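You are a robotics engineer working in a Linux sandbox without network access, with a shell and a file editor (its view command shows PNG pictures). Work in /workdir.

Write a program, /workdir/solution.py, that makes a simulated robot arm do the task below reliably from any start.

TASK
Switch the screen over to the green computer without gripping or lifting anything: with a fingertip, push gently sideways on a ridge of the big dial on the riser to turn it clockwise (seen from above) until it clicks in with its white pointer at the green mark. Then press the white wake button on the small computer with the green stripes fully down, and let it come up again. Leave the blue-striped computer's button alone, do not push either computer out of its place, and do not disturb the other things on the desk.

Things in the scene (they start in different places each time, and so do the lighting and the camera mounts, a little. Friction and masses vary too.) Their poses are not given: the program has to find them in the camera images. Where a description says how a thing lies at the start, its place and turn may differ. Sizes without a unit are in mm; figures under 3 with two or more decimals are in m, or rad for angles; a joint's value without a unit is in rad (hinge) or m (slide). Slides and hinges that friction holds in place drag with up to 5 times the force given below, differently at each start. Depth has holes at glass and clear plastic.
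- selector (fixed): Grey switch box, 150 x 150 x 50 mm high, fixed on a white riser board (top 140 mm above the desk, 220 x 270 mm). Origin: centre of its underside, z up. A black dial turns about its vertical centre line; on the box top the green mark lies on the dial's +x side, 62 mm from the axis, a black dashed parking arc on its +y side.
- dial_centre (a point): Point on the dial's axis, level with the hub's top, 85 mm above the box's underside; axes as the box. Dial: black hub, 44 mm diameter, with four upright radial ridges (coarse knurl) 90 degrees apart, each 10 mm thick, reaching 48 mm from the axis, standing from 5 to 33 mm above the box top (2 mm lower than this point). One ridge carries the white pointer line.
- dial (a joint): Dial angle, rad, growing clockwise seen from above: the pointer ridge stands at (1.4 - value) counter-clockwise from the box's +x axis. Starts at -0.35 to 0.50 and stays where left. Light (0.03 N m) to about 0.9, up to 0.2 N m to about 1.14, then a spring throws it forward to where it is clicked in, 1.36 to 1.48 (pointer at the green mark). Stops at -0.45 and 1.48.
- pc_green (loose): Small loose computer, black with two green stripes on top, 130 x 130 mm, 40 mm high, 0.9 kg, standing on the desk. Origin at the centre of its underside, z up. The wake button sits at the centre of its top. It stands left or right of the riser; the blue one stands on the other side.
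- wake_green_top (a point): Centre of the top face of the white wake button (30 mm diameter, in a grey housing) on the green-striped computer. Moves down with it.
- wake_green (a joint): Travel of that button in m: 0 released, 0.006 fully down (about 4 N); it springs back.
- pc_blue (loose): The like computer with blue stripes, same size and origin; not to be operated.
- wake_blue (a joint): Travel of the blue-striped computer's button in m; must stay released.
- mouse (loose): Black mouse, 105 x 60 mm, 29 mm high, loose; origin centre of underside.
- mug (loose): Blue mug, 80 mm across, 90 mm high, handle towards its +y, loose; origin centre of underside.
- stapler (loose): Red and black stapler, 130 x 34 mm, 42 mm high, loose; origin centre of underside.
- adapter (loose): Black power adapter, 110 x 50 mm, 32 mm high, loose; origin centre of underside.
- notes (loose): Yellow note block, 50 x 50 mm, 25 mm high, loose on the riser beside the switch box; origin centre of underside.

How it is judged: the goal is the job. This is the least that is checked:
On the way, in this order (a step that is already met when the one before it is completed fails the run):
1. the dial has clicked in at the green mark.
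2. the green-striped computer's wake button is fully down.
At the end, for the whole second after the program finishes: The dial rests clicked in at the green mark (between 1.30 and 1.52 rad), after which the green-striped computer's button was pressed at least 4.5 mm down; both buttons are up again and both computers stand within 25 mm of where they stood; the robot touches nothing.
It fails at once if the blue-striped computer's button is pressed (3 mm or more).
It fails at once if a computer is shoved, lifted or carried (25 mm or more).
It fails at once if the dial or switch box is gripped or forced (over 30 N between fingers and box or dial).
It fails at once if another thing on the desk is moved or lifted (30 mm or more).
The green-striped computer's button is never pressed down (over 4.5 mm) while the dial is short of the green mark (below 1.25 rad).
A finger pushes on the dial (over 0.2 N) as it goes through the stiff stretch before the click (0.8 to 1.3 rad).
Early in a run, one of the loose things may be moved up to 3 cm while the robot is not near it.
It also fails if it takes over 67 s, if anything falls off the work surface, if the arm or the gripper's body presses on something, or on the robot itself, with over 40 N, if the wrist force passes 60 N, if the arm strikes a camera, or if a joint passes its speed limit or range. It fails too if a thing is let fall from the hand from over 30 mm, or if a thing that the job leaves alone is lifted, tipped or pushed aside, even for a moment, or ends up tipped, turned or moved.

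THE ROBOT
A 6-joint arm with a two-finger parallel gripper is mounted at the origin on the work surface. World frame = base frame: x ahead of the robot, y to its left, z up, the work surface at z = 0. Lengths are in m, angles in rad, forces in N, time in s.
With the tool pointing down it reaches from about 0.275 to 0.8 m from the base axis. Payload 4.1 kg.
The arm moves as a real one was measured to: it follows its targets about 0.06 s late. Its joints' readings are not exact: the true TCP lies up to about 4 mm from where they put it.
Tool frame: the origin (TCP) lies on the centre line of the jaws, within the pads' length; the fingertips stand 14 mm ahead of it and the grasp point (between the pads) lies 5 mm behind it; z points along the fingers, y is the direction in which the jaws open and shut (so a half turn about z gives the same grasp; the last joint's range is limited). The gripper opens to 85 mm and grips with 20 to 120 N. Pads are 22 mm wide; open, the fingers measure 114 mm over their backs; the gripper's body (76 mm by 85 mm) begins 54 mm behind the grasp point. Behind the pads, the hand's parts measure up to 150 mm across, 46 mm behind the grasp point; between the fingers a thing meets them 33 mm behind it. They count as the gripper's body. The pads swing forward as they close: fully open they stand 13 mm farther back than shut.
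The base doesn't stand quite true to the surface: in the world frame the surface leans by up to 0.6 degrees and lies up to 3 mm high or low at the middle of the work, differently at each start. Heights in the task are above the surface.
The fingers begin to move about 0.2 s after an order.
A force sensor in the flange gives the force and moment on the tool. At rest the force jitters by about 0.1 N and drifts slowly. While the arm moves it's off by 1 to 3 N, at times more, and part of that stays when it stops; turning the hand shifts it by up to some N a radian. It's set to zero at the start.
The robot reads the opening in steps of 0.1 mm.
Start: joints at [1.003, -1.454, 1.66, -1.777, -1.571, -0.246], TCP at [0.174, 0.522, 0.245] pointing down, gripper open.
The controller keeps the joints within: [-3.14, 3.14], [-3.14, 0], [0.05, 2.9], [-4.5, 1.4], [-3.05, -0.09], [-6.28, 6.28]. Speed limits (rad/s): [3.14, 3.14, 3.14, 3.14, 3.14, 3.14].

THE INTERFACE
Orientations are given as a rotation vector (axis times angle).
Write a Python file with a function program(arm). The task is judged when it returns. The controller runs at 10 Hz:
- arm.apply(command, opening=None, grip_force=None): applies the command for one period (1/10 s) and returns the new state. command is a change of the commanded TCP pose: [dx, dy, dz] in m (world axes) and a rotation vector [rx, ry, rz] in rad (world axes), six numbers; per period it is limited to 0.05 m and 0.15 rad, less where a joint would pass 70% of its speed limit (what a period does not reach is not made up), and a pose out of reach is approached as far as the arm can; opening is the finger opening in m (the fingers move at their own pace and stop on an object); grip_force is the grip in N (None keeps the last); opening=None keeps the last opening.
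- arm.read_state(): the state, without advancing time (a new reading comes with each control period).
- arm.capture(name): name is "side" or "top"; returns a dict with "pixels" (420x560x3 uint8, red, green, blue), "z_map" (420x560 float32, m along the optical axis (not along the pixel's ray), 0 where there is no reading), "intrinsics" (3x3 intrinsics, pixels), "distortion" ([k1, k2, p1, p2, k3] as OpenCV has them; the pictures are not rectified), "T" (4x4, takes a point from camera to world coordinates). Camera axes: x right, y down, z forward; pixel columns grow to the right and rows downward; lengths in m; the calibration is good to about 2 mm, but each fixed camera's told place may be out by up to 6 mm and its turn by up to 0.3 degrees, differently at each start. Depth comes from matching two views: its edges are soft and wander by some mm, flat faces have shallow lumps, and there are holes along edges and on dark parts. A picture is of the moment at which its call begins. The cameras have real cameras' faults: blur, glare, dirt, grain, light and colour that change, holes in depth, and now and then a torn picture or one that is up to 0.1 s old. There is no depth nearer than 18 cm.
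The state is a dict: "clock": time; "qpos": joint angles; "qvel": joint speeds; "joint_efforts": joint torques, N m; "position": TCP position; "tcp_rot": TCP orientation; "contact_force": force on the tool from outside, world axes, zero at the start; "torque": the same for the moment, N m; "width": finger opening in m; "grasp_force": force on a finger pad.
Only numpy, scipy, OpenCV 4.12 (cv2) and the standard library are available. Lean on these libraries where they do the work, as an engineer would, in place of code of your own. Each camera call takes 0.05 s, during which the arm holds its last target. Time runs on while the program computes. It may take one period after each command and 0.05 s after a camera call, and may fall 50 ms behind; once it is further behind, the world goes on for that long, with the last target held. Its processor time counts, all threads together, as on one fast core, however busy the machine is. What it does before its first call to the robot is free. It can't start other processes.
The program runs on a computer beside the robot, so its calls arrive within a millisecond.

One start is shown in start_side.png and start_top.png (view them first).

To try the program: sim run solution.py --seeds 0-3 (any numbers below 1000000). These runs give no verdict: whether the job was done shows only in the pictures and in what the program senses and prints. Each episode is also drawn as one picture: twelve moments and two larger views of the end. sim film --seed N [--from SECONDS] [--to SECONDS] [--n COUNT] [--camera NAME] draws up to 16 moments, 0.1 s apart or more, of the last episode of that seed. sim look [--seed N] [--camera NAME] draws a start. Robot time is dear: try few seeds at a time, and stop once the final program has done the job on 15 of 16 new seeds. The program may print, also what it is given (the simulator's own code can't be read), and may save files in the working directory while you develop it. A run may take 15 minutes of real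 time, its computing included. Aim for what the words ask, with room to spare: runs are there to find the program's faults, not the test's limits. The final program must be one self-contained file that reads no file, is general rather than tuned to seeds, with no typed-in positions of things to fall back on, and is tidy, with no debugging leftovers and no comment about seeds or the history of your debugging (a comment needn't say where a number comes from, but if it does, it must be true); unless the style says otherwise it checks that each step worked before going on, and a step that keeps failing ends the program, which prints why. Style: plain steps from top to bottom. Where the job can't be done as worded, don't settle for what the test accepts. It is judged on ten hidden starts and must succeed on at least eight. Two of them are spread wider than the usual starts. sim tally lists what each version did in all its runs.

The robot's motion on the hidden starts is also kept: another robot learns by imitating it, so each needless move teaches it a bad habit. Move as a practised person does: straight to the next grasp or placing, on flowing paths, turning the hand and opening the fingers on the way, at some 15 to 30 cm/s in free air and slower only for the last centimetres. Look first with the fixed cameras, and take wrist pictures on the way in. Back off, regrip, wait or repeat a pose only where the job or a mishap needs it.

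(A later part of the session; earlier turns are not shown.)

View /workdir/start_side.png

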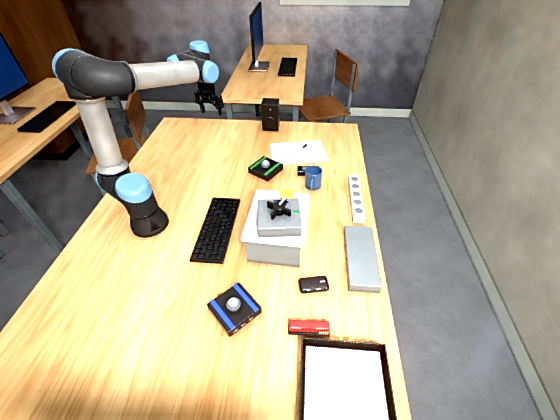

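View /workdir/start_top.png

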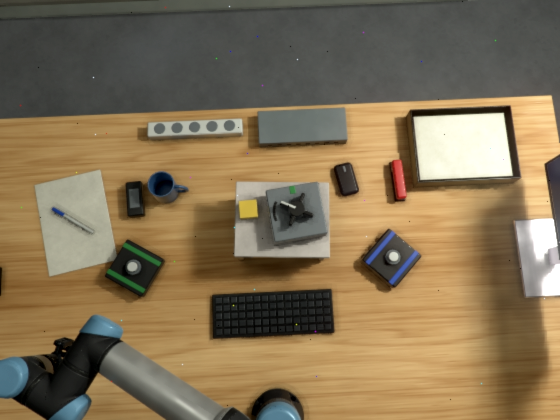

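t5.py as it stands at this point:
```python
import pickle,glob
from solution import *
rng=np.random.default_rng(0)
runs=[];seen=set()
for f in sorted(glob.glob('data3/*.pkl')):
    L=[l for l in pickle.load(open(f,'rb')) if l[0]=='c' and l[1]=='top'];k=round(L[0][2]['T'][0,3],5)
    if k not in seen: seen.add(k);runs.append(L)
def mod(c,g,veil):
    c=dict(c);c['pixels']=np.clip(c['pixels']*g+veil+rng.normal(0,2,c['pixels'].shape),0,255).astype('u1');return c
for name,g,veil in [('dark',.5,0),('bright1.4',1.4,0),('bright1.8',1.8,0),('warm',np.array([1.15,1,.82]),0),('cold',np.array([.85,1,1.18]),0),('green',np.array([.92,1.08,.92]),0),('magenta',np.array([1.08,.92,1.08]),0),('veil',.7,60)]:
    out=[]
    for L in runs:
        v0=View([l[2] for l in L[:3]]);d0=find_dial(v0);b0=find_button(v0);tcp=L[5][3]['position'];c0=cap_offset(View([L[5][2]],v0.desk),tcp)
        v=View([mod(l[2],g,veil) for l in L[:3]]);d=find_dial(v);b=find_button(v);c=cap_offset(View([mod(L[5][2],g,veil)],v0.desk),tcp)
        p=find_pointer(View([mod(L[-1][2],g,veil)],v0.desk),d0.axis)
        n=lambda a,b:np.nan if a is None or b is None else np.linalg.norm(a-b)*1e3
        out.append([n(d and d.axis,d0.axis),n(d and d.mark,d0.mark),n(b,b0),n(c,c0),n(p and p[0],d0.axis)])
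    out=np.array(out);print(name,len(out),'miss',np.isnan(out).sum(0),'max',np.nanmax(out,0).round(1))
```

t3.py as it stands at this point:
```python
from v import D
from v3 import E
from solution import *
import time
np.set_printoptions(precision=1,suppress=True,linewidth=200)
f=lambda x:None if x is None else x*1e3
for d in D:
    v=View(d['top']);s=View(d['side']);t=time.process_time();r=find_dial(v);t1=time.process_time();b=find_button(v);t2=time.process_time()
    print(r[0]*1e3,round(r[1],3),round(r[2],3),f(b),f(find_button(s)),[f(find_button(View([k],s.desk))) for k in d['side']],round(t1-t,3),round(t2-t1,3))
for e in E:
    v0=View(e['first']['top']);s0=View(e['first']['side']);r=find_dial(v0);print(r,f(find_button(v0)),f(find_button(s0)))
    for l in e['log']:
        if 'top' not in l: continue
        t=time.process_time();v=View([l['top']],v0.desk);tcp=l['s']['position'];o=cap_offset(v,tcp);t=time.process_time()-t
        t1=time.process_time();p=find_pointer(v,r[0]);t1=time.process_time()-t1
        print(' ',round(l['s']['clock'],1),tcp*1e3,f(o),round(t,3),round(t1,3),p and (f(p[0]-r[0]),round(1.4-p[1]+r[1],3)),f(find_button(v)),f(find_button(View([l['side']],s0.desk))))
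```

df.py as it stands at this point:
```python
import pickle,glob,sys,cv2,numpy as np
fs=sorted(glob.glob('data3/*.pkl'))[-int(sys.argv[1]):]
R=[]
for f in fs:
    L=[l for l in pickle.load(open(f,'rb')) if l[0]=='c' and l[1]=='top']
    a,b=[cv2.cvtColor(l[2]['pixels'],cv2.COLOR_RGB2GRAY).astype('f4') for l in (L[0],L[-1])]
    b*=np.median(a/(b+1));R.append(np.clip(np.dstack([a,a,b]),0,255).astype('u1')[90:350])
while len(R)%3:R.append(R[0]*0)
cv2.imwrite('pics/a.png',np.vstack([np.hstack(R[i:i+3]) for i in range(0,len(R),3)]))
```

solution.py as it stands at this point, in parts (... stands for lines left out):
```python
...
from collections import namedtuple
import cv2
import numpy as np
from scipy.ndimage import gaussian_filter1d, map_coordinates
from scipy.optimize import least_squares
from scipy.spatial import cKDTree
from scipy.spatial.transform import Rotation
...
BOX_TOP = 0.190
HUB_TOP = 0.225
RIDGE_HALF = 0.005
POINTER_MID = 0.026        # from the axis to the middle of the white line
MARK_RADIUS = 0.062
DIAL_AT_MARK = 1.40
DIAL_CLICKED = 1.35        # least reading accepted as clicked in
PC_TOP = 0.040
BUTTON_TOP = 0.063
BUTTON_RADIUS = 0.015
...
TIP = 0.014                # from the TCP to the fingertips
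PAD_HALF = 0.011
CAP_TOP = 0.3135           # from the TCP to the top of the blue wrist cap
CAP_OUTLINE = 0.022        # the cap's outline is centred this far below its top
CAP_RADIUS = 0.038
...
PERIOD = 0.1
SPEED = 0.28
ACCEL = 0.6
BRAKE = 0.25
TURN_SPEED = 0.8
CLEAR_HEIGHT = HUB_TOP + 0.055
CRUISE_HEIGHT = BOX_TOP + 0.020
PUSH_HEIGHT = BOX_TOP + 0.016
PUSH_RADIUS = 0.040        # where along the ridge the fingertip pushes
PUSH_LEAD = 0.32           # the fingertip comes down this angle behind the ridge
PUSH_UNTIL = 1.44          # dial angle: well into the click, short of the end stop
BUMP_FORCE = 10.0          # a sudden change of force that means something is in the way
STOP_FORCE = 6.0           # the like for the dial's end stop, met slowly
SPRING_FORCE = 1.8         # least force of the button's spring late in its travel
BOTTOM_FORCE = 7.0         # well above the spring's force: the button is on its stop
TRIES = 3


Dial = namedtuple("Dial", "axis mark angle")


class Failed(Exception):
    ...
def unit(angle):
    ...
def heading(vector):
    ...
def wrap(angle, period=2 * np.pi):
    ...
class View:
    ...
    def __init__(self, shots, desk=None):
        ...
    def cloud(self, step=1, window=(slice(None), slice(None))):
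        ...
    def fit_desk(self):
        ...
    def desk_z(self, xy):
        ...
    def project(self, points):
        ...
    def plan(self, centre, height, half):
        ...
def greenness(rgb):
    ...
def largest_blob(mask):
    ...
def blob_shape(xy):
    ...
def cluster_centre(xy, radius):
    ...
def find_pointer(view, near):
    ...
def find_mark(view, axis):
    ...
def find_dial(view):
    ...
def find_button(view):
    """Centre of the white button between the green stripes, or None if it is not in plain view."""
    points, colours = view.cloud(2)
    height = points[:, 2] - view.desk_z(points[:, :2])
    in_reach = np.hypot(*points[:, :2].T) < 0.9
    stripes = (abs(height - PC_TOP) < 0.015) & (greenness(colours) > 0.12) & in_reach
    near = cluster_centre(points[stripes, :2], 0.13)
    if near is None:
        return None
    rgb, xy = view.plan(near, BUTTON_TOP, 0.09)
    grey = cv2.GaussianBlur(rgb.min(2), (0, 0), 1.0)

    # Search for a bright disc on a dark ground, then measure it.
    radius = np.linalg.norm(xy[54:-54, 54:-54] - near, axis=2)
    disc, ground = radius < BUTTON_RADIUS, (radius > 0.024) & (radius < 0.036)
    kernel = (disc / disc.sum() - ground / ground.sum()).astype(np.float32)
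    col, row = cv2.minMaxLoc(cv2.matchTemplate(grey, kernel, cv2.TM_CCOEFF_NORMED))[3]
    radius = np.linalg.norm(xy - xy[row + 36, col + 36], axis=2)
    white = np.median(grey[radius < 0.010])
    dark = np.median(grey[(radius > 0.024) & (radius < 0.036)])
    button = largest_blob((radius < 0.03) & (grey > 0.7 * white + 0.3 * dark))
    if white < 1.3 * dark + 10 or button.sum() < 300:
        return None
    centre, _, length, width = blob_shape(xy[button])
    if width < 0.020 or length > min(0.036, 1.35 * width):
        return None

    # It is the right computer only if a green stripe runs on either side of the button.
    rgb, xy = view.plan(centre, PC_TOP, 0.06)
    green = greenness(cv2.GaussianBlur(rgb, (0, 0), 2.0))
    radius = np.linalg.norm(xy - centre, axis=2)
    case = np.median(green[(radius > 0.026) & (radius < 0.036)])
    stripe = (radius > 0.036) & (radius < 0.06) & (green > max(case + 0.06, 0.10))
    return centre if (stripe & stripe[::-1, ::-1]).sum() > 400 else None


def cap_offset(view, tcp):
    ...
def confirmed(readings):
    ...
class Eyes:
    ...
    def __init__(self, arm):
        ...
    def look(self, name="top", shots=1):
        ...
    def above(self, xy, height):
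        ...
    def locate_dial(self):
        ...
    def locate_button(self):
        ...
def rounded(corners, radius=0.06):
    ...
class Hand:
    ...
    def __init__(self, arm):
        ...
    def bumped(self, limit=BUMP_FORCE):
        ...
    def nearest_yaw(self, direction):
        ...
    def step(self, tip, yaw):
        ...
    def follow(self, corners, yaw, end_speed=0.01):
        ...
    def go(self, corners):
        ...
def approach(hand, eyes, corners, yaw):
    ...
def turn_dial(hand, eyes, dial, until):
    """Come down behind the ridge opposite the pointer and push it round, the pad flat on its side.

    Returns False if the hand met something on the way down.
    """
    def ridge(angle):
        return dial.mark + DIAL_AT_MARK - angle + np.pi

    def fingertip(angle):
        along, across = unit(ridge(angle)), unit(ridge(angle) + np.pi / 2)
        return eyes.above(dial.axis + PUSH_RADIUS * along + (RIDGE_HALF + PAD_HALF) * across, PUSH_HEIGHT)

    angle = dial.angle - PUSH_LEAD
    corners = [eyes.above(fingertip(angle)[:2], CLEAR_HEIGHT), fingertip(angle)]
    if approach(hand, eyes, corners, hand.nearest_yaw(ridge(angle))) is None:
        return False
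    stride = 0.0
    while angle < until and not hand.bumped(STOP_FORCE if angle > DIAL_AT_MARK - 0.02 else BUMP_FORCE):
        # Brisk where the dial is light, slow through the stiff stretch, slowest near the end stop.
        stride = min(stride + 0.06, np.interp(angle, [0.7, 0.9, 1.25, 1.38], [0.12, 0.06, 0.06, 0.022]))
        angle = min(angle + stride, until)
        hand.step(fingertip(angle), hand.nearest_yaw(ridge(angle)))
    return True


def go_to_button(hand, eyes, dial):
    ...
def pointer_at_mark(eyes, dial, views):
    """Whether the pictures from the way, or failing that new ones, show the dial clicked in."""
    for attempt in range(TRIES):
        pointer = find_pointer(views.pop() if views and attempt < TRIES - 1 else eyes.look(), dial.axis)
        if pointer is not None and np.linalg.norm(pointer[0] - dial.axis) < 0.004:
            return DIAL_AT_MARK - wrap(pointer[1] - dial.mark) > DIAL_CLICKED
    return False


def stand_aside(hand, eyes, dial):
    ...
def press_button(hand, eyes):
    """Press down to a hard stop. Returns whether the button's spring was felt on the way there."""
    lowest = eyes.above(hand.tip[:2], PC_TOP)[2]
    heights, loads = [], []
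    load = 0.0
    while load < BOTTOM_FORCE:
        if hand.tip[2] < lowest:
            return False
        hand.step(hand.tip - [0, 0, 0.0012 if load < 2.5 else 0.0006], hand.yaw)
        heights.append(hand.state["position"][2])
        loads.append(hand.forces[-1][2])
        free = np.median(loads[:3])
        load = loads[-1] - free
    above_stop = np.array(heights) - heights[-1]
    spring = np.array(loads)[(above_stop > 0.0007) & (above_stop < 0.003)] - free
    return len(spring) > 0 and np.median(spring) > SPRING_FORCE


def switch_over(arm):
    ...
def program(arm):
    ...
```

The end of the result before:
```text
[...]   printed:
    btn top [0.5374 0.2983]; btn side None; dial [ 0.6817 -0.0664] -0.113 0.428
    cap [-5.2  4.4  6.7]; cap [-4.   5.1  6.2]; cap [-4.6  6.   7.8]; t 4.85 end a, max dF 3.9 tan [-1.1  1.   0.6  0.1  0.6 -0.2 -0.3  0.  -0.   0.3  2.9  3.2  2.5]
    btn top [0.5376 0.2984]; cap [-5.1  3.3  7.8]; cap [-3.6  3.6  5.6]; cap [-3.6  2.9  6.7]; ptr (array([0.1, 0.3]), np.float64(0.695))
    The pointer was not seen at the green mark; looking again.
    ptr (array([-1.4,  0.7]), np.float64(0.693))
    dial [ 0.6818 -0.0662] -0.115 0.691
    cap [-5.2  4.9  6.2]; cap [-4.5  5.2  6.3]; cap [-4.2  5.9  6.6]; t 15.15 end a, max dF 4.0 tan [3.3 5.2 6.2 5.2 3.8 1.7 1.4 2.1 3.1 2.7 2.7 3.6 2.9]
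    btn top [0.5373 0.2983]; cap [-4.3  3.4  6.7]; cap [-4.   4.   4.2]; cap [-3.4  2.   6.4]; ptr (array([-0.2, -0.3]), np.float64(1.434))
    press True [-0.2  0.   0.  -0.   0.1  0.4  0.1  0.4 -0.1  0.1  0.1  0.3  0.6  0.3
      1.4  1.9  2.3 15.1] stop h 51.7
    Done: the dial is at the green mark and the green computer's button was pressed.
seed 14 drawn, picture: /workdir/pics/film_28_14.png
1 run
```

```bash
cd /workdir; cat > t6.py <<'E'
import pickle,glob
from solution import *
for f in sorted(glob.glob('data3/*.pkl'))[3:]:
    log=pickle.load(open(f,'rb'));A=[l for l in log if l[0]=='a'];L=[l for l in log if l[0]=='c' and l[1]=='top']
    idx=[i for i,l in enumerate(A) if abs(l[1][2]+.0012)<1e-6 or abs(l[1][2]+.0006)<1e-6]
    tcp=L[5][3]['position'];v=View([L[5][2]]);uv=v.project(tcp+[0,0,CAP_TOP]).astype(int);c=np.median(v.rgb[uv[1]-6:uv[1]+6,uv[0]-6:uv[0]+6].reshape(-1,3),0)
    s=''
    if len(idx)>5:
        z=np.array([A[i][2]['position'][2] for i in idx]);F=np.array([A[i][2]['contact_force'][2] for i in idx]);F-=np.median(F[:3])
        s=np.interp([.0015,.003,.004,.0045,.005,.006,.007],(z-z[-1])[::-1],F[::-1]).round(1)
    print(c,round((c[2]-c[0])/(c[2]+c[0]+20),2),s)
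E
python3 t6.py
```

```text
[115. 155. 179.] 0.2 [3.5 2.7 2.4 2.2 2.1 1.6 0.7]
[109. 168. 220.] 0.32 [3.3 2.3 2.  1.8 1.7 0.6 0.1]
[ 99. 142. 164.] 0.23 [3.5 2.5 1.9 1.8 1.8 0.9 0.3]
[ 61.  94. 113.] 0.27 [3.  2.6 2.2 1.9 1.6 1.1 0.5]
[176. 241. 255.] 0.18 [3.2 2.7 2.  1.7 1.5 0.8 0.1]
[ 85. 121. 149.] 0.25 
[130. 176. 211.] 0.22 [ 3.4  2.6  2.1  1.8  1.6  0.4 -0.2]
[ 85. 121. 149.] 0.25 [3.4 2.7 2.2 1.9 1.5 0.8 0.2]
[189.5 255.  255. ] 0.14 [3.6 2.7 2.7 2.4 2.1 1.  0.1]
[125. 173. 214.] 0.25 [3.2 2.9 2.4 2.1 1.9 1.8 0.6]
[ 98. 138. 163.] 0.23 [ 3.4  2.3  1.6  1.4  1.3  0.3 -0.3]
[150. 214. 245.] 0.23 [ 2.9  2.2  1.6  1.3  1.3  0.7 -0.2]
[112. 164. 192.] 0.25 [2.  1.4 0.5 0.4 0.5 0.4 0.2]
```

```bash
cd /workdir; python3 - <<'E'
s=open('solution.py').read()
def r(a,b):
    global s
    assert s.count(a)==1,a
    s=s.replace(a,b)
r("SPRING_FORCE = 1.8         # least force of the button's spring late in its travel\n",
  "SPRING_HEIGHTS = (0.0015, 0.0045)   # in a full press, this far above the stop ...\nSPRING_FORCES = (2.3, 0.8)          # ... the button's spring pushes at least this hard\n")
r('''    above_stop = np.array(heights) - heights[-1]
    spring = np.array(loads)[(above_stop > 0.0007) & (above_stop < 0.003)] - free
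    return len(spring) > 0 and np.median(spring) > SPRING_FORCE
''','''    spring = np.interp(heights[-1] + np.array(SPRING_HEIGHTS), heights[::-1], loads[::-1]) - free
    return heights[0] - heights[-1] > max(SPRING_HEIGHTS) and all(spring > SPRING_FORCES)
''')
r("Returns whether the button's spring was felt on the way there.","Returns whether the spring was felt over the button's travel.")
r('''    in_reach = np.hypot(*points[:, :2].T) < 0.9
    stripes = (abs(height - PC_TOP) < 0.015) & (greenness(colours) > 0.12) & in_reach
    near = cluster_centre(points[stripes, :2], 0.13)
''','''    green = greenness(colours) * (abs(height - PC_TOP) < 0.015) * (np.hypot(*points[:, :2].T) < 0.9)
    near = cluster_centre(points[green > max(0.10, np.sort(green)[-90]), :2], 0.13)
''')
r('''    stride = 0.0
''','''    doubt = 0.0 if hand.offset.any() else 0.2            # with the aim uncorrected, slow down sooner
    stride = 0.0
''')
r("        stride = min(stride + 0.06, np.interp(angle, [0.7, 0.9, 1.25, 1.38], [0.12, 0.06, 0.06, 0.022]))\n",
"        pace = np.interp(angle + doubt, [0.7, 0.9, 1.25, 1.38], [0.12, 0.06, 0.06, 0.022])\n        stride = min(stride + 0.06, pace)\n")
open('solution.py','w').write(s)
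E
python3 t5.py; python3 t3.py | head -8 | cut -c1-80
cat > inj.py <<'E'

_td2=turn_dial;_n=[0,0]
def turn_dial(h,e,d,until): return _td2(h,e,d,1.65)
_lb=Eyes.locate_button
def _l(self):
    _n[1]+=1;b=_lb(self);return b+([.02,.022] if _n[1]==1 else 0)
Eyes.locate_button=_l
E
cat solution.py dbg.py inj.py rec.py > e.py; sim run e.py --seeds 14
```

```text
dark 14 miss [0 0 0 0 0] max [0.3 9.4 0.1 0.5 0.6]
bright1.4 14 miss [0 0 0 3 0] max [ 2.  40.1  2.9  0.4  0.7]
bright1.8 14 miss [2 2 1 6 1] max [ 1.4 23.3  1.3  1.   0.6]
warm 14 miss [0 0 0 2 0] max [0.3 4.7 0.2 3.1 0.8]
cold 14 miss [0 0 0 0 0] max [0.4 6.  0.2 1.  0.8]
green 14 miss [0 0 0 0 0] max [0.2 6.9 0.1 0.3 0.7]
magenta 14 miss [0 0 0 0 0] max [0.2 5.2 0.2 0.5 0.8]
veil 14 miss [0 0 0 0 0] max [0.2 7.9 0.2 1.2 0.7]
[530.9 -18.7] 0.32 0.485 [404.7 436.8] [409.7 439.5] [array([409.7, 439.5]), arr
[644.8 -61.4] 0.316 -0.085 [513.2 303.5] [521.  288.2] [array([521. , 288.1]), a
[ 676.  -122.4] 0.053 -0.238 [ 385.9 -383.9] [ 382.2 -387.9] [array([ 382.1, -38
[622.5 -69.8] -0.077 0.104 [ 436.1 -431. ] [ 437.  -432.7] [array([ 437. , -432.
[ 673.5 -152.9] -0.179 0.446 [418.2 288. ] None [None, None, None] 0.038 0.018
[564.4  94.4] -0.065 -0.108 [ 385.5 -288.4] [ 388.1 -292. ] [array([ 388. , -291
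[602.4  75.4] -0.249 -0.2 [406.5 366.5] None [None, None, None] 0.039 0.016
[587.8 -80. ] -0.12 -0.254 [ 304.1 -323.7] [ 308.7 -318.5] [array([ 308.8, -318.
seed 14: ran (20.8 s)
  peaks (forces smoothed over 0.04 s; joint_speed as a share of its limit): {'wrist_N': 14.29, 'joint_speed': 0.39}
  printed:
    btn top [0.5375 0.2983]; btn side None; dial [ 0.6817 -0.0664] -0.113 0.428
    cap [-5.2  4.4  6.7]; cap [-4.   5.1  6.2]; cap [-4.6  6.   7.8]; t 6.65 end a, max dF 6.5 tan [7.3 4.9 2.3 0.8 1.3 3.  3.3 2.7 2.5 2.8 2.2 2.6 8.6]
    btn top [0.5372 0.2984]; cap [-4.8  3.3  7.8]; cap [-4.3  3.6  5.7]; cap [-3.   2.3  5.2]; ptr (array([0.1, 0.3]), np.float64(1.485))
    press False [ 0.3 -0.1  0.   0.   0.4  0.7 -0.1  0.2  0.9  0.4  0.2  0.2  0.5  1.4
      1.9  2.2  8.1] stop h 52.5
    The button was not felt to go fully down.
    btn top [0.5377 0.2984]; cap [-4.3  2.2  8. ]; cap [-3.2  3.6  4. ]; cap [-3.4  3.1  6.3]; press True [-0.1  0.   0.4  0.1 -0.2 -0.   0.2  0.1  1.6  1.6  2.1  2.8  3.2  3.5
      6.3 13.5] stop h 56.2
    Done: the dial is at the green mark and the green computer's button was pressed.
seed 14 drawn, picture: /workdir/pics/film_29_14.png
1 run
```

```bash
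cd /workdir; python3 - <<'E'
s=open('solution.py').read()
a='''            return DIAL_AT_MARK - wrap(pointer[1] - dial.mark) > DIAL_CLICKED
'''
assert a in s
s=s.replace(a,'''            angle = DIAL_AT_MARK - wrap(pointer[1] - dial.mark)
            print(f"The dial reads {angle:.2f} rad.")
            return angle > DIAL_CLICKED
''')
open('solution.py','w').write(s)
E
cat solution.py; sim run solution.py --seeds 100-107
```

```text
"""Turn the selector dial to the green mark with a fingertip, then wake the green computer.

Things are located with the top camera. The camera is mounted some millimetres off its
told pose, so on the way in the program also finds the blue cap on the wrist, which lies
on the tool axis, and corrects its aim by how far the cap is seen from where the arm puts it.
"""
from collections import namedtuple

import cv2
import numpy as np
from scipy.ndimage import gaussian_filter1d, map_coordinates
from scipy.optimize import least_squares
from scipy.spatial import cKDTree
from scipy.spatial.transform import Rotation

cv2.setNumThreads(1)

# Shapes of the things (m, rad); heights are above the desk.
BOX_TOP = 0.190
HUB_TOP = 0.225
RIDGE_HALF = 0.005
POINTER_MID = 0.026        # from the axis to the middle of the white line
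MARK_RADIUS = 0.062
DIAL_AT_MARK = 1.40
DIAL_CLICKED = 1.35        # least reading accepted as clicked in
PC_TOP = 0.040
BUTTON_TOP = 0.063
BUTTON_RADIUS = 0.015

# Shape of the robot.
TIP = 0.014                # from the TCP to the fingertips
PAD_HALF = 0.011
CAP_TOP = 0.3135           # from the TCP to the top of the blue wrist cap
CAP_OUTLINE = 0.022        # the cap's outline is centred this far below its top
CAP_RADIUS = 0.038

# Motion (m, rad, s, N).
PERIOD = 0.1
SPEED = 0.28
ACCEL = 0.6
BRAKE = 0.25
TURN_SPEED = 0.8
CLEAR_HEIGHT = HUB_TOP + 0.055
CRUISE_HEIGHT = BOX_TOP + 0.020
PUSH_HEIGHT = BOX_TOP + 0.016
PUSH_RADIUS = 0.040        # where along the ridge the fingertip pushes
PUSH_LEAD = 0.32           # the fingertip comes down this angle behind the ridge
PUSH_UNTIL = 1.44          # dial angle: well into the click, short of the end stop
BUMP_FORCE = 10.0          # a sudden change of force that means something is in the way
STOP_FORCE = 6.0           # the like for the dial's end stop, met slowly
SPRING_HEIGHTS = (0.0015, 0.0045)   # in a full press, this far above the stop ...
SPRING_FORCES = (2.3, 0.8)          # ... the button's spring pushes at least this hard
BOTTOM_FORCE = 7.0         # well above the spring's force: the button is on its stop
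TRIES = 3


Dial = namedtuple("Dial", "axis mark angle")


class Failed(Exception):
    """A step keeps failing; the message says why."""


def unit(angle):
    return np.array([np.cos(angle), np.sin(angle)])


def heading(vector):
    return np.arctan2(vector[1], vector[0])


def wrap(angle, period=2 * np.pi):
    return (angle + period / 2) % period - period / 2


# ---------------------------------------------------------------- seeing

class View:
    """Pictures from one camera, in the world frame as that camera has it."""

    def __init__(self, shots, desk=None):
        self.rgb = shots[0]["pixels"].astype(np.float32)
        if len(shots) > 1:
            self.rgb = np.median([s["pixels"] for s in shots], axis=0).astype(np.float32)
        self.depth = shots[-1]["z_map"]
        self.K, self.distortion, self.T = (
            np.asarray(shots[0][key], float) for key in ("intrinsics", "distortion", "T"))
        self.desk = self.fit_desk() if desk is None else desk

    def cloud(self, step=1, window=(slice(None), slice(None))):
        """Points and colours of every step-th pixel in the window that has depth."""
        rows, cols = (a[window][::step, ::step] for a in np.indices(self.depth.shape))
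        valid = self.depth[rows, cols] > 0
        rows, cols = rows[valid], cols[valid]
        if not len(rows):
            return np.empty((0, 3)), np.empty((0, 3))
        pixels = np.c_[cols, rows].astype(np.float32)[:, None]
        rays = cv2.undistortPoints(pixels, self.K, self.distortion)[:, 0]
        points = np.c_[rays, np.ones(len(rays))] * self.depth[rows, cols, None]
        return points @ self.T[:3, :3].T + self.T[:3, 3], self.rgb[rows, cols]

    def fit_desk(self):
        points, _ = self.cloud(4)
        points = points[(abs(points[:, 2]) < 0.03) & (np.hypot(*points[:, :2].T) < 0.9)]
        terms = np.c_[points[:, :2], np.ones(len(points))]
        plane = np.array([0, 0, np.median(points[:, 2])])
        for band in (0.015, 0.008, 0.005, 0.005):
            on = abs(terms @ plane - points[:, 2]) < band
            plane = np.linalg.lstsq(terms[on], points[on, 2], rcond=None)[0]
        return plane

    def desk_z(self, xy):
        return xy @ self.desk[:2] + self.desk[2]

    def project(self, points):
        local = (points - self.T[:3, 3]) @ self.T[:3, :3]
        x, y = local[..., 0] / local[..., 2], local[..., 1] / local[..., 2]
        k1, k2, p1, p2, k3 = self.distortion
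        r2 = x * x + y * y
        gain = 1 + r2 * (k1 + r2 * (k2 + r2 * k3)) + 2 * p1 * y + 2 * p2 * x
        bent = np.stack([x * gain + p2 * r2, y * gain + p1 * r2], -1)
        return (bent * np.diag(self.K)[:2] + self.K[:2, 2]).astype(np.float32)

    def plan(self, centre, height, half):
        """The picture laid on a level plane, one cell a millimetre, and the cells' places."""
        steps = np.arange(-round(half * 1000), round(half * 1000) + 1) / 1000
        xy = np.stack(np.meshgrid(steps, steps), -1) + centre
        pixels = self.project(np.dstack([xy, np.full(xy.shape[:2], self.desk_z(centre) + height)]))
        return cv2.remap(self.rgb, pixels, None, cv2.INTER_LINEAR), xy


def greenness(rgb):
    return (rgb[..., 1] - np.maximum(rgb[..., 0], rgb[..., 2])) / (rgb[..., 1] + 20)


def largest_blob(mask):
    count, labels, stats, _ = cv2.connectedComponentsWithStats(mask.astype(np.uint8))
    return labels == 1 + np.argmax(stats[1:, cv2.CC_STAT_AREA]) if count > 1 else mask


def blob_shape(xy):
    """Centre, long direction, length and width of the bar that has the points' moments."""
    spread, axes = np.linalg.eigh(np.cov(xy.T))
    width, length = np.sqrt(12 * abs(spread))
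    return xy.mean(0), axes[:, 1], length, width


def cluster_centre(xy, radius):
    """Middle of the outline of the densest cluster of points, or None if there are few."""
    if len(xy) < 15:
        return None
    centre = xy[np.argmax(cKDTree(xy).query_ball_point(xy, radius, return_length=True))]
    for _ in range(3):
        near = xy[np.linalg.norm(xy - centre, axis=1) < 1.1 * radius]
        centre = np.array(cv2.minAreaRect(near.astype(np.float32))[0])
    return centre


def find_pointer(view, near):
    """The dial's axis (within a centimetre of near) and its pointer's heading, or None."""
    rgb, xy = view.plan(near, HUB_TOP, 0.066)
    grey = cv2.GaussianBlur(rgb.min(2), (0, 0), 1.0)

    # Search for a bright line that leaves a dark hub, on cells of two millimetres.
    coarse, inner = grey[::2, ::2], xy[12:-12:2, 12:-12:2] - near
    hub = np.linalg.norm(inner, axis=2) < 0.02
    matches = []
    for angle in np.radians(np.arange(0, 360, 10)):
        along, across = inner @ unit(angle) - POINTER_MID, inner @ unit(angle + np.pi / 2)
        line = (abs(along) < 0.021) & (abs(across) < 0.004)
        rim = ((abs(along) < 0.027) & (abs(across) < 0.009) | hub) & ~line
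        kernel = (line / line.sum() - rim / rim.sum()).astype(np.float32)
        _, score, _, (col, row) = cv2.minMaxLoc(cv2.matchTemplate(coarse, kernel, cv2.TM_CCORR))
        matches.append((score, angle, near + 0.002 * np.array([col, row]) - 0.012))
    _, angle, axis = max(matches, key=lambda match: match[0])

    # Measure that line: its direction from its shape, its ends from where the brightness steps.
    for _ in range(2):
        along = abs((xy - axis) @ unit(angle) - POINTER_MID)
        across = abs((xy - axis) @ unit(angle + np.pi / 2))
        white = np.median(grey[(along < 0.018) & (across < 0.002)])
        ground = np.percentile(grey[(along < 0.022) & (abs(across - 0.007) < 0.001)], 75)
        line = largest_blob((along < 0.019) & (across < 0.007) & (grey > (white + ground) / 2))
        if white < 1.25 * ground or line.sum() < 120:
            return None
        middle, direction, _, width = blob_shape(xy[line])
        angle += wrap(heading(direction) - angle, np.pi)
        steps = np.arange(-0.032, 0.032, 0.0005)
        cells = 1000 * (middle + steps[:, None] * unit(angle) - xy[0, 0])
        slope = gaussian_filter1d(map_coordinates(grey, cells.T[::-1], order=1, mode="nearest"), 3, order=1)
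        inner_end = steps[np.argmax(slope * (steps < -0.01))]
        outer_end = steps[np.argmin(slope * (steps > 0.01))]
        axis = middle + ((inner_end + outer_end) / 2 - POINTER_MID) * unit(angle)
        if np.linalg.norm(axis - near) > 0.018:
            return None
    return (axis, angle) if 0.036 < outer_end - inner_end < 0.049 and width < 0.010 else None


def find_mark(view, axis):
    """Heading of the green mark from the dial's axis, or None."""
    rgb, xy = view.plan(axis, BOX_TOP, 0.08)
    green = cv2.GaussianBlur(greenness(rgb), (0, 0), 1.5)
    ring = abs(np.linalg.norm(xy - axis, axis=2) - MARK_RADIUS) < 0.016
    peak, grey = np.sort(green[ring])[-100], np.median(green[ring])
    if peak - grey < 0.08:
        return None
    mark = xy[largest_blob(ring & (green > (peak + grey) / 2))].mean(0) - axis
    return heading(mark) if abs(np.linalg.norm(mark) - MARK_RADIUS) < 0.006 else None


def find_dial(view):
    """The dial's axis, the mark's heading and the dial's angle, or None."""
    points, _ = view.cloud(2)
    height = points[:, 2] - view.desk_z(points[:, :2])
    reach = np.hypot(*points[:, :2].T)
    on_box = (height > BOX_TOP - 0.015) & (height < HUB_TOP + 0.01) & (reach > 0.25) & (reach < 0.9)
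    box = cluster_centre(points[on_box, :2], 0.105)
    pointer = None if box is None else find_pointer(view, box)
    mark = None if pointer is None else find_mark(view, pointer[0])
    if mark is None:
        return None
    return Dial(pointer[0], mark, DIAL_AT_MARK - wrap(pointer[1] - mark))


def find_button(view):
    """Centre of the white button between the green stripes, or None if it is not in plain view."""
    points, colours = view.cloud(2)
    height = points[:, 2] - view.desk_z(points[:, :2])
    green = greenness(colours) * (abs(height - PC_TOP) < 0.015) * (np.hypot(*points[:, :2].T) < 0.9)
    near = cluster_centre(points[green > max(0.10, np.sort(green)[-90]), :2], 0.13)
    if near is None:
        return None
    rgb, xy = view.plan(near, BUTTON_TOP, 0.09)
    grey = cv2.GaussianBlur(rgb.min(2), (0, 0), 1.0)

    # Search for a bright disc on a dark ground, then measure it.
    radius = np.linalg.norm(xy[54:-54, 54:-54] - near, axis=2)
    disc, ground = radius < BUTTON_RADIUS, (radius > 0.024) & (radius < 0.036)
    kernel = (disc / disc.sum() - ground / ground.sum()).astype(np.float32)
    col, row = cv2.minMaxLoc(cv2.matchTemplate(grey, kernel, cv2.TM_CCOEFF_NORMED))[3]
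    radius = np.linalg.norm(xy - xy[row + 36, col + 36], axis=2)
    white = np.median(grey[radius < 0.010])
    dark = np.median(grey[(radius > 0.024) & (radius < 0.036)])
    button = largest_blob((radius < 0.03) & (grey > 0.7 * white + 0.3 * dark))
    if white < 1.3 * dark + 10 or button.sum() < 300:
        return None
    centre, _, length, width = blob_shape(xy[button])
    if width < 0.020 or length > min(0.036, 1.35 * width):
        return None

    # It is the right computer only if a green stripe runs on either side of the button.
    rgb, xy = view.plan(centre, PC_TOP, 0.06)
    green = greenness(cv2.GaussianBlur(rgb, (0, 0), 2.0))
    radius = np.linalg.norm(xy - centre, axis=2)
    case = np.median(green[(radius > 0.026) & (radius < 0.036)])
    stripe = (radius > 0.036) & (radius < 0.06) & (green > max(case + 0.06, 0.10))
    return centre if (stripe & stripe[::-1, ::-1]).sum() > 400 else None


def cap_offset(view, tcp):
    """How far the camera sees the wrist cap from where the arm puts it, or None."""
    col, row = view.project(tcp + [0, 0, CAP_TOP]).round().astype(int)
    points, _ = view.cloud(1, np.s_[max(row - 14, 0):row + 15, max(col - 14, 0):col + 15])
    top = points[abs(points[:, 2] - tcp[2] - CAP_TOP) < 0.025, 2]
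    if len(top) < 200:
        return None
    rise = np.percentile(top, 60) - tcp[2] - CAP_TOP
    outline_z = tcp[2] + CAP_TOP + rise - CAP_OUTLINE
    rgb, xy = view.plan(tcp[:2], outline_z - view.desk_z(tcp[:2]), 0.065)
    blue = cv2.GaussianBlur((rgb[..., 2] - rgb[..., 0]) / (rgb[..., 2] + rgb[..., 0] + 20), (0, 0), 1.0)
    radius = np.linalg.norm(xy - tcp[:2], axis=2)
    core = np.median(blue[radius < 0.02])
    if core < 0.05:
        return None

    # The outline is where the blue falls off; a circle is fitted to it.
    blue = np.clip(blue / core, 0, 1).astype(np.float32)
    ring = radius[20:-20, 20:-20] - CAP_RADIUS
    kernel = (-ring * np.exp(-(ring / 0.003) ** 2)).astype(np.float32)
    col, row = cv2.minMaxLoc(cv2.matchTemplate(blue, kernel - kernel.mean(), cv2.TM_CCORR))[3]
    rays = unit(np.radians(np.arange(0, 360, 5))).T
    radii = np.arange(CAP_RADIUS - 0.008, CAP_RADIUS + 0.008, 0.0005)
    cells = np.array([col + 45, row + 45]) + 1000 * rays[:, None] * radii[:, None]
    fall = -np.gradient(cv2.remap(blue, cells.astype(np.float32), None, cv2.INTER_LINEAR), axis=1)
    guess = xy[row + 45, col + 45] - tcp[:2]
    edge = guess + rays * radii[fall.argmax(1), None]
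    fit = least_squares(lambda c: np.linalg.norm(edge - c[:2], axis=1) - c[2],
                        [*guess, CAP_RADIUS], loss="soft_l1", f_scale=0.001, x_scale=0.01)
    return np.r_[fit.x[:2], rise] if np.mean(abs(fit.fun) < 0.003) > 0.7 else None


def confirmed(readings):
    """The mean of the readings that another reading bears out, or None."""
    good = [a for a in readings if sum(np.linalg.norm(a - b) < 0.004 for b in readings) > 1]
    return np.mean(good, axis=0) if good else None


class Eyes:
    """The two cameras. All places are given in the top camera's frame."""

    def __init__(self, arm):
        self.arm = arm
        self.first = {name: View([arm.capture(name) for _ in range(3)]) for name in ("top", "side")}
        self.button, from_side = (find_button(self.first[name]) for name in ("top", "side"))
        self.shift = {"top": np.zeros(2)}
        if self.button is not None and from_side is not None:
            self.shift["side"] = self.button - from_side

    def look(self, name="top", shots=1):
        return View([self.arm.capture(name) for _ in range(shots)], self.first[name].desk)

    def above(self, xy, height):
        return np.r_[xy, self.first["top"].desk_z(xy) + height]

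    def locate_dial(self):
        for _ in range(2 * TRIES):
            dial = find_dial(self.look(shots=3))
            if dial is not None:
                return dial
        raise Failed("the dial's pointer and the green mark cannot be made out")

    def locate_button(self):
        """Look again, for the computer may have been moved; a new place must be seen twice."""
        sightings = [] if self.button is None else [self.button]
        for name in list(self.shift) * TRIES:
            seen = find_button(self.look(name))
            if seen is not None:
                self.button = seen + self.shift[name]
                if any(np.linalg.norm(self.button - other) < 0.004 for other in sightings):
                    break
                sightings.append(self.button)
        if self.button is None:
            raise Failed("the green computer's button cannot be made out")
        return self.button


# ---------------------------------------------------------------- moving

def rounded(corners, radius=0.06):
    """Closely spaced points along a polyline whose corners are cut by curves."""
    t = np.linspace(0, 1, 40)[1:, None]
    path = [corners[:1]]
    for before, corner, after in zip(corners, corners[1:], corners[2:]):
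        enter, leave = (corner + (p - corner) * min(0.5, radius / (np.linalg.norm(p - corner) + 1e-9))
                        for p in (before, after))
        path.append(path[-1][-1] * (1 - t) + enter * t)
        path.append(enter * (1 - t) ** 2 + 2 * corner * t * (1 - t) + leave * t ** 2)
    path.append(path[-1][-1] * (1 - t) + corners[-1] * t)
    return np.vstack(path)


class Hand:
    """Leads the shut fingertips, pointing down, along paths given in the top camera's frame."""

    def __init__(self, arm):
        self.arm = arm
        self.state = arm.read_state()
        self.target = np.array(self.state["position"])
        self.turn = Rotation.from_rotvec(self.state["tcp_rot"])
        self.tip = self.target - [0, 0, TIP]
        self.yaw = heading(self.turn.apply([0, 1, 0]))   # heading of the jaws' direction
        self.offset = np.zeros(3)                        # the camera's frame minus the arm's
        self.offset_goal = np.zeros(3)
        self.forces = [np.array(self.state["contact_force"])] * 3

    def bumped(self, limit=BUMP_FORCE):
        """Goes by the change of force, since the sensor drifts as the hand turns."""
        return np.linalg.norm(self.forces[-1] - self.forces[-3]) > limit

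    def nearest_yaw(self, direction):
        return self.yaw + wrap(direction - self.yaw, np.pi)

    def step(self, tip, yaw):
        """Command one period; a new camera offset is eased in."""
        self.tip, self.yaw = np.array(tip), yaw
        self.offset = self.offset + np.clip(self.offset_goal - self.offset, -0.003, 0.003)
        target = self.tip - self.offset + [0, 0, TIP]
        turn = Rotation.from_euler("xz", [np.pi, yaw + np.pi / 2])
        command = np.r_[target - self.target, (turn * self.turn.inv()).as_rotvec()]
        self.state = self.arm.apply(command, opening=0.0, grip_force=20)
        self.target, self.turn = target, turn
        self.forces.append(np.array(self.state["contact_force"]))

    def follow(self, corners, yaw, end_speed=0.01):
        """Flow past the corners to the last one, turning to yaw. Yields the way still to go."""
        path = rounded(np.array([self.tip, *corners]))
        way = np.r_[0, np.cumsum(np.linalg.norm(np.diff(path, axis=0), axis=1))]
        speed = np.sqrt(np.minimum(2 * ACCEL * way + 0.01 ** 2, 2 * BRAKE * (way[-1] - way) + end_speed ** 2))
        speed = np.minimum(speed, SPEED)
        clock = np.r_[0, np.cumsum(2 * np.diff(way) / (speed[1:] + speed[:-1]))]
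        first_yaw, swing = self.yaw, yaw - self.yaw
        still = 3                                        # periods without turning at either end
        count = int(max(clock[-1] / PERIOD, abs(swing) / TURN_SPEED / PERIOD + 2 * still)) + 1
        for i in range(1, count + 1):
            done = np.interp(clock[-1] * i / count, clock, way)
            share = np.clip((i - still) / (count - 2 * still), 0, 1)
            self.step([np.interp(done, way, column) for column in path.T],
                      first_yaw + swing * share ** 2 * (3 - 2 * share))
            yield way[-1] - done

    def go(self, corners):
        for _ in self.follow(corners, self.yaw):
            pass


# ---------------------------------------------------------------- the steps

def approach(hand, eyes, corners, yaw):
    """Move in, correcting the aim by the wrist cap on the way.

    Returns the pictures taken, or None if the hand met something.
    """
    views, offsets = [], []
    picture_at = [0.23, 0.16, 0.11]
    for left in hand.follow(corners, yaw, end_speed=0.02):
        if left < 0.04 and hand.bumped():
            return None
        due = left < picture_at[len(views)] if len(views) < len(picture_at) else confirmed(offsets) is None
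        if due and left > 0.04:
            views.append(eyes.look())
            offset = cap_offset(views[-1], np.array(hand.state["position"]))
            if offset is not None:
                offsets.append(offset)
            if confirmed(offsets) is not None:
                hand.offset_goal = confirmed(offsets)
    if confirmed(offsets) is None:
        print("The wrist cap was not made out; the aim is left as it was.")
    return views


def turn_dial(hand, eyes, dial, until):
    """Come down behind the ridge opposite the pointer and push it round, the pad flat on its side.

    Returns False if the hand met something on the way down.
    """
    def ridge(angle):
        return dial.mark + DIAL_AT_MARK - angle + np.pi

    def fingertip(angle):
        along, across = unit(ridge(angle)), unit(ridge(angle) + np.pi / 2)
        return eyes.above(dial.axis + PUSH_RADIUS * along + (RIDGE_HALF + PAD_HALF) * across, PUSH_HEIGHT)

    angle = dial.angle - PUSH_LEAD
    corners = [eyes.above(fingertip(angle)[:2], CLEAR_HEIGHT), fingertip(angle)]
    if approach(hand, eyes, corners, hand.nearest_yaw(ridge(angle))) is None:
        return False
    doubt = 0.0 if hand.offset.any() else 0.2            # with the aim uncorrected, slow down sooner
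    stride = 0.0
    while angle < until and not hand.bumped(STOP_FORCE if angle > DIAL_AT_MARK - 0.02 else BUMP_FORCE):
        # Brisk where the dial is light, slow through the stiff stretch, slowest near the end stop.
        pace = np.interp(angle + doubt, [0.7, 0.9, 1.25, 1.38], [0.12, 0.06, 0.06, 0.022])
        stride = min(stride + 0.06, pace)
        angle = min(angle + stride, until)
        hand.step(fingertip(angle), hand.nearest_yaw(ridge(angle)))
    return True


def go_to_button(hand, eyes, dial):
    """Rise, and come down just above the button with the hand's narrow side to the riser."""
    button = eyes.locate_button()
    rise = [eyes.above(hand.tip[:2], CLEAR_HEIGHT)] if hand.tip[2] < CLEAR_HEIGHT - 0.03 else []
    corners = rise + [eyes.above(button, CRUISE_HEIGHT), eyes.above(button, BUTTON_TOP + 0.009)]
    views = approach(hand, eyes, corners, hand.nearest_yaw(heading(dial.axis - button) + np.pi / 2))
    if views is None:
        hand.go([hand.tip + [0, 0, 0.05]])
        raise Failed("the hand met something above the button")
    return views


def pointer_at_mark(eyes, dial, views):
    """Whether the pictures from the way, or failing that new ones, show the dial clicked in."""
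    for attempt in range(TRIES):
        pointer = find_pointer(views.pop() if views and attempt < TRIES - 1 else eyes.look(), dial.axis)
        if pointer is not None and np.linalg.norm(pointer[0] - dial.axis) < 0.004:
            angle = DIAL_AT_MARK - wrap(pointer[1] - dial.mark)
            print(f"The dial reads {angle:.2f} rad.")
            return angle > DIAL_CLICKED
    return False


def stand_aside(hand, eyes, dial):
    """Rise and move beside the riser, on the hand's side, so that the top camera sees the dial."""
    side = np.sign(wrap(heading(hand.tip) - heading(dial.axis))) or 1
    aside = 0.5 * unit(heading(dial.axis) + side * 0.85)
    hand.go([eyes.above(hand.tip[:2], CLEAR_HEIGHT), eyes.above(aside, CLEAR_HEIGHT)])


def press_button(hand, eyes):
    """Press down to a hard stop. Returns whether the spring was felt over the button's travel."""
    lowest = eyes.above(hand.tip[:2], PC_TOP)[2]
    heights, loads = [], []
    load = 0.0
    while load < BOTTOM_FORCE:
        if hand.tip[2] < lowest:
            return False
        hand.step(hand.tip - [0, 0, 0.0012 if load < 2.5 else 0.0006], hand.yaw)
        heights.append(hand.state["position"][2])
        loads.append(hand.forces[-1][2])
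        free = np.median(loads[:3])
        load = loads[-1] - free
    spring = np.interp(heights[-1] + np.array(SPRING_HEIGHTS), heights[::-1], loads[::-1]) - free
    return heights[0] - heights[-1] > max(SPRING_HEIGHTS) and all(spring > SPRING_FORCES)


def switch_over(arm):
    hand, eyes = Hand(arm), Eyes(arm)

    # 1. Turn the dial; on the way to the button, see that it has clicked in.
    dial = find_dial(eyes.first["top"]) or eyes.locate_dial()
    for attempt in range(TRIES):
        pushed = turn_dial(hand, eyes, dial, until=PUSH_UNTIL + 0.04 * attempt)
        if pushed and pointer_at_mark(eyes, dial, go_to_button(hand, eyes, dial)):
            break
        print("The pointer was not seen at the green mark; looking again.")
        stand_aside(hand, eyes, dial)
        dial = eyes.locate_dial()
        if dial.angle > DIAL_CLICKED:
            go_to_button(hand, eyes, dial)
            break
    else:
        raise Failed("the dial does not click in at the green mark")

    # 2. Press the button fully down.
    for tries_left in reversed(range(TRIES)):
        if press_button(hand, eyes):
            break
        print("The button was not felt to go fully down.")
        hand.go([eyes.above(hand.tip[:2], CLEAR_HEIGHT), eyes.above(dial.axis, CLEAR_HEIGHT)])
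        if not tries_left:
            raise Failed("the button does not go fully down")
        go_to_button(hand, eyes, dial)

    # 3. Let it come up, and leave the hand clear.
    hand.go([hand.tip + [0, 0, 0.05]])


def program(arm):
    try:
        switch_over(arm)
        print("Done: the dial is at the green mark and the green computer's button was pressed.")
    except Failed as why:
        print(f"Stopped: {why}.")
seed 100: ran (12.9 s, 0.05 s of it while the program computed)
  peaks (forces smoothed over 0.04 s; joint_speed as a share of its limit): {'wrist_N': 14.39, 'joint_speed': 0.39}
  printed:
    The dial reads 1.39 rad.
    Done: the dial is at the green mark and the green computer's button was pressed.
seed 101: ran (12.82 s, 0.07 s of it while the program computed)
  peaks (forces smoothed over 0.04 s; joint_speed as a share of its limit): {'wrist_N': 11.25, 'joint_speed': 0.39}
  printed:
    The dial reads 1.40 rad.
    Done: the dial is at the green mark and the green computer's button was pressed.
seed 102: ran (12.65 s)
  peaks (forces smoothed over 0.04 s; joint_speed as a share of its limit): {'wrist_N': 13.15, 'joint_speed': 0.39}
  printed:
    The dial reads 1.42 rad.
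    Done: the dial is at the green mark and the green computer's button was pressed.
seed 103: ran (12.65 s)
  peaks (forces smoothed over 0.04 s; joint_speed as a share of its limit): {'wrist_N': 9.83, 'joint_speed': 0.38}
  printed:
    The dial reads 1.45 rad.
    Done: the dial is at the green mark and the green computer's button was pressed.
seed 104: ran (12.85 s)
  peaks (forces smoothed over 0.04 s; joint_speed as a share of its limit): {'wrist_N': 15.71, 'joint_speed': 0.4}
  printed:
    The dial reads 1.44 rad.
    Done: the dial is at the green mark and the green computer's button was pressed.
seed 105: ran (12.45 s)
  peaks (forces smoothed over 0.04 s; joint_speed as a share of its limit): {'wrist_N': 12.89, 'joint_speed': 0.38}
  printed:
    The dial reads 1.45 rad.
    Done: the dial is at the green mark and the green computer's button was pressed.
seed 106: ran (12.05 s)
  peaks (forces smoothed over 0.04 s; joint_speed as a share of its limit): {'wrist_N': 10.15, 'joint_speed': 0.38}
  printed:
    The dial reads 1.40 rad.
    Done: the dial is at the green mark and the green computer's button was pressed.
seed 107: ran (12.55 s)
  peaks (forces smoothed over 0.04 s; joint_speed as a share of its limit): {'wrist_N': 7.66, 'joint_speed': 0.38}
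  printed:
    The dial reads 1.37 rad.
    Done: the dial is at the green mark and the green computer's button was pressed.
seed 100 drawn, picture: /workdir/pics/film_37_100.png
seed 101 drawn, picture: /workdir/pics/film_37_101.png
seed 102 drawn, picture: /workdir/pics/film_37_102.png
seed 103 drawn, picture: /workdir/pics/film_37_103.png
seed 104 drawn, picture: /workdir/pics/film_37_104.png
seed 105 drawn, picture: /workdir/pics/film_37_105.png
seed 106 drawn, picture: /workdir/pics/film_37_106.png
seed 107 drawn, picture: /workdir/pics/film_37_107.png
8 run
```

```bash
cd /workdir; sim run solution.py --seeds 108-115 | grep -v drawn; python3 - <<'E'
import cv2,glob,numpy as np
R=[]
for s in range(100,116):
    im=cv2.imread(sorted(glob.glob('pics/film_*_%d.png'%s))[-1]);t=im[675:,:600][90:370,60:540].copy()
    cv2.putText(t,str(s),(5,22),0,.7,(0,255,255),2);R.append(t)
cv2.imwrite('pics/a.png',np.vstack([np.hstack(R[i:i+4]) for i in range(0,16,4)]))
E
sim tally | tail -25
```

View /workdir/pics/a.png

```text
seed 108: ran (12.21 s, 0.06 s of it while the program computed)
  peaks (forces smoothed over 0.04 s; joint_speed as a share of its limit): {'wrist_N': 12.06, 'joint_speed': 0.37}
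  printed:
    The dial reads 1.42 rad.
    Done: the dial is at the green mark and the green computer's button was pressed.
seed 109: ran (12.41 s, 0.06 s of it while the program computed)
  peaks (forces smoothed over 0.04 s; joint_speed as a share of its limit): {'wrist_N': 8.06, 'joint_speed': 0.38}
  printed:
    The dial reads 1.38 rad.
    Done: the dial is at the green mark and the green computer's button was pressed.
seed 110: ran (11.75 s)
  peaks (forces smoothed over 0.04 s; joint_speed as a share of its limit): {'wrist_N': 11.26, 'joint_speed': 0.38}
  printed:
    The dial reads 1.43 rad.
    Done: the dial is at the green mark and the green computer's button was pressed.
seed 111: ran (12.42 s, 0.07 s of it while the program computed)
  peaks (forces smoothed over 0.04 s; joint_speed as a share of its limit): {'wrist_N': 11.99, 'joint_speed': 0.37}
  printed:
    The dial reads 1.42 rad.
    Done: the dial is at the green mark and the green computer's button was pressed.
seed 112: ran (12.15 s)
  peaks (forces smoothed over 0.04 s; joint_speed as a share of its limit): {'wrist_N': 9.24, 'joint_speed': 0.39}
  printed:
    The dial reads 1.44 rad.
    Done: the dial is at the green mark and the green computer's button was pressed.
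seed 113: ran (12.05 s)
  peaks (forces smoothed over 0.04 s; joint_speed as a share of its limit): {'wrist_N': 9.43, 'joint_speed': 0.39}
  printed:
    The dial reads 1.43 rad.
    Done: the dial is at the green mark and the green computer's button was pressed.
seed 114: ran (12.55 s)
  peaks (forces smoothed over 0.04 s; joint_speed as a share of its limit): {'wrist_N': 10.4, 'joint_speed': 0.38}
  printed:
    The dial reads 1.40 rad.
    Done: the dial is at the green mark and the green computer's button was pressed.
seed 115: ran (13.35 s)
  peaks (forces smoothed over 0.04 s; joint_speed as a share of its limit): {'wrist_N': 10.35, 'joint_speed': 0.38}
  printed:
    The dial reads 1.42 rad.
    Done: the dial is at the green mark and the green computer's button was pressed.
8 run
version 1, grab.py: 8 runs, on seeds 0-7; peak wrist force 0 N, highest fall 0 mm, largest shift of a thing to be left alone 0 mm
version 2, e.py: 4 runs, on seeds 1-4; peak wrist force 7 N, highest fall 0 mm, largest shift of a thing to be left alone 0 mm
version 3, e.py: 3 runs, on seeds 0-2; peak wrist force 16 N, highest fall 0 mm, largest shift of a thing to be left alone 0 mm
version 4, e.py: 6 runs, on seeds 4-9; peak wrist force 18 N, highest fall 0 mm, largest shift of a thing to be left alone 0 mm
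version 5, e.py: 6 runs, on seeds 6,10-14; peak wrist force 13 N, highest fall 0 mm, largest shift of a thing to be left alone 0 mm
version 6, e.py: 1 runs, on seeds 14; peak wrist force 15 N, highest fall 0 mm, largest shift of a thing to be left alone 0 mm
version 7, e.py: 1 runs, on seeds 14; peak wrist force 14 N, highest fall 0 mm, largest shift of a thing to be left alone 0 mm
version 8, solution.py as it stands: 16 runs, on seeds 100-115; peak wrist force 16 N, highest fall 0 mm, largest shift of a thing to be left alone 0 mm
```

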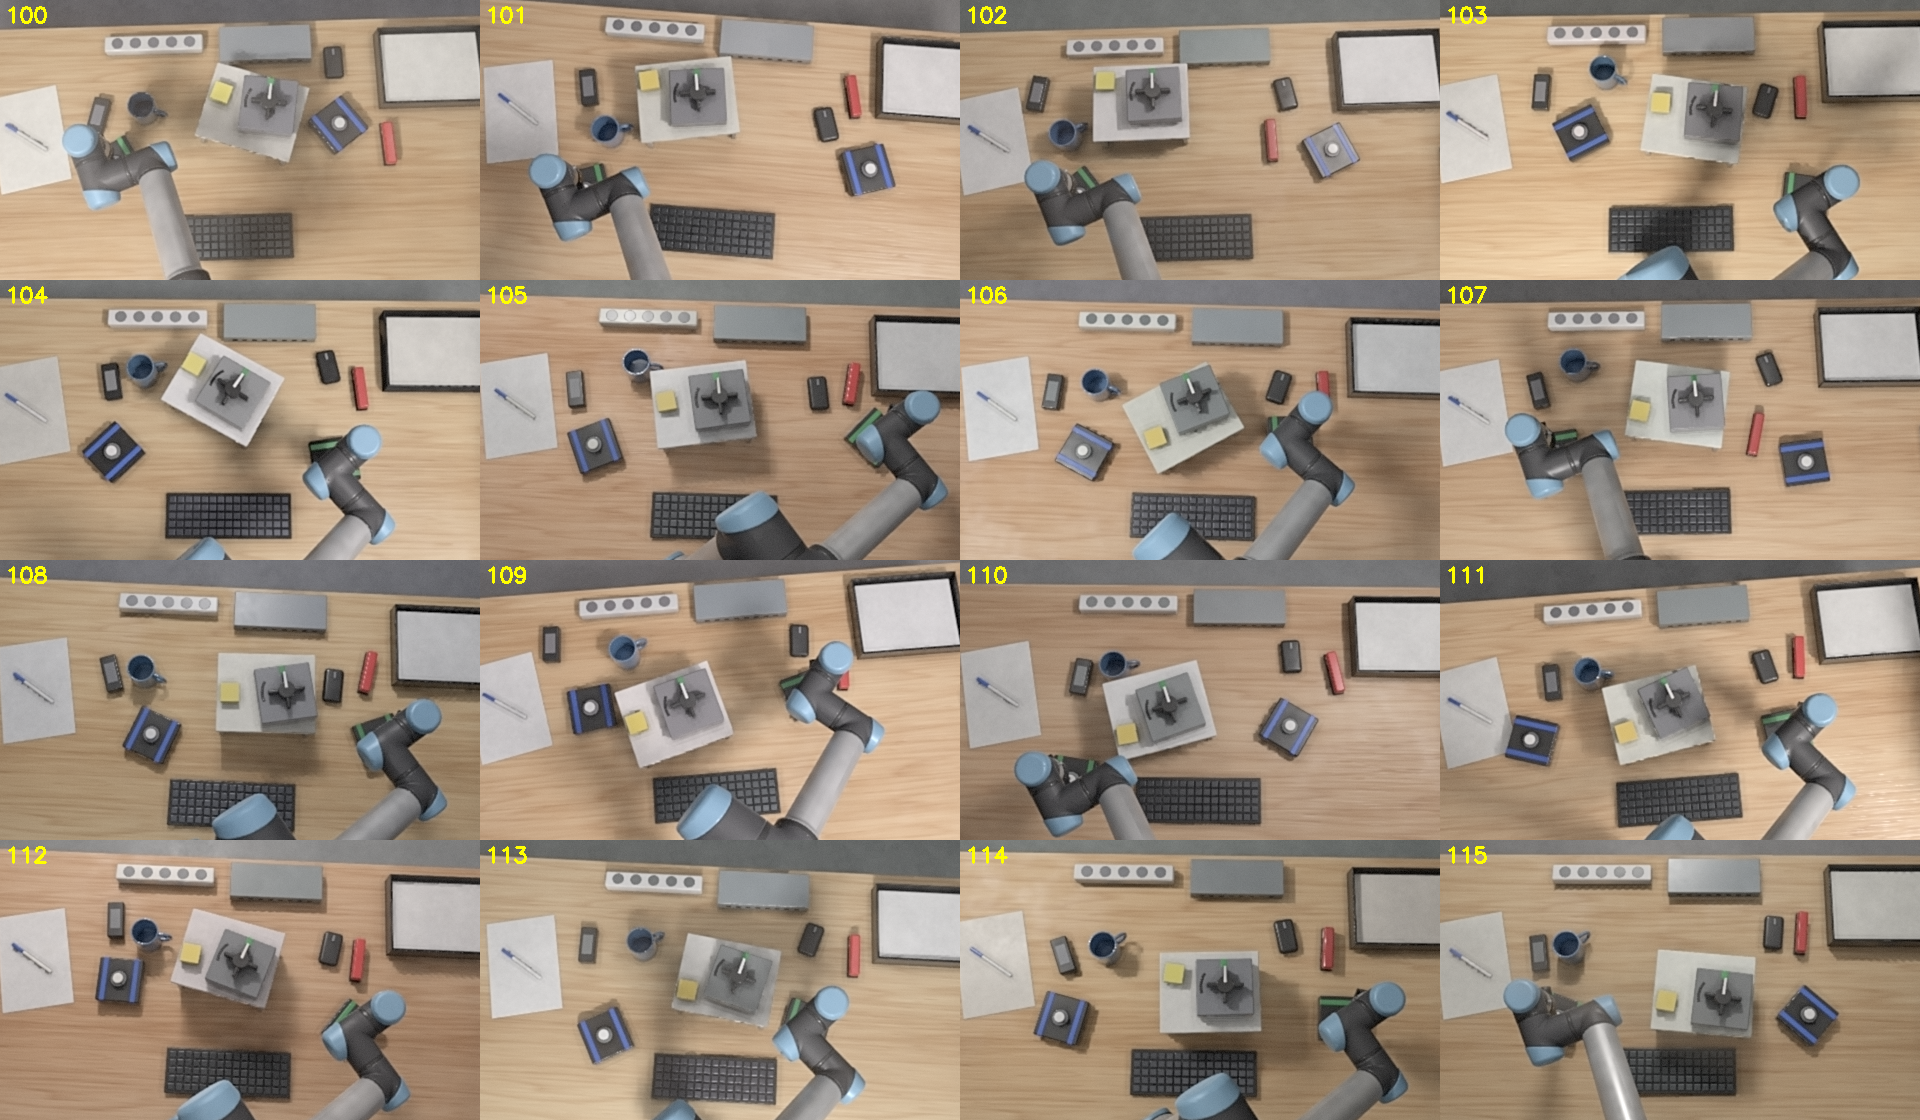

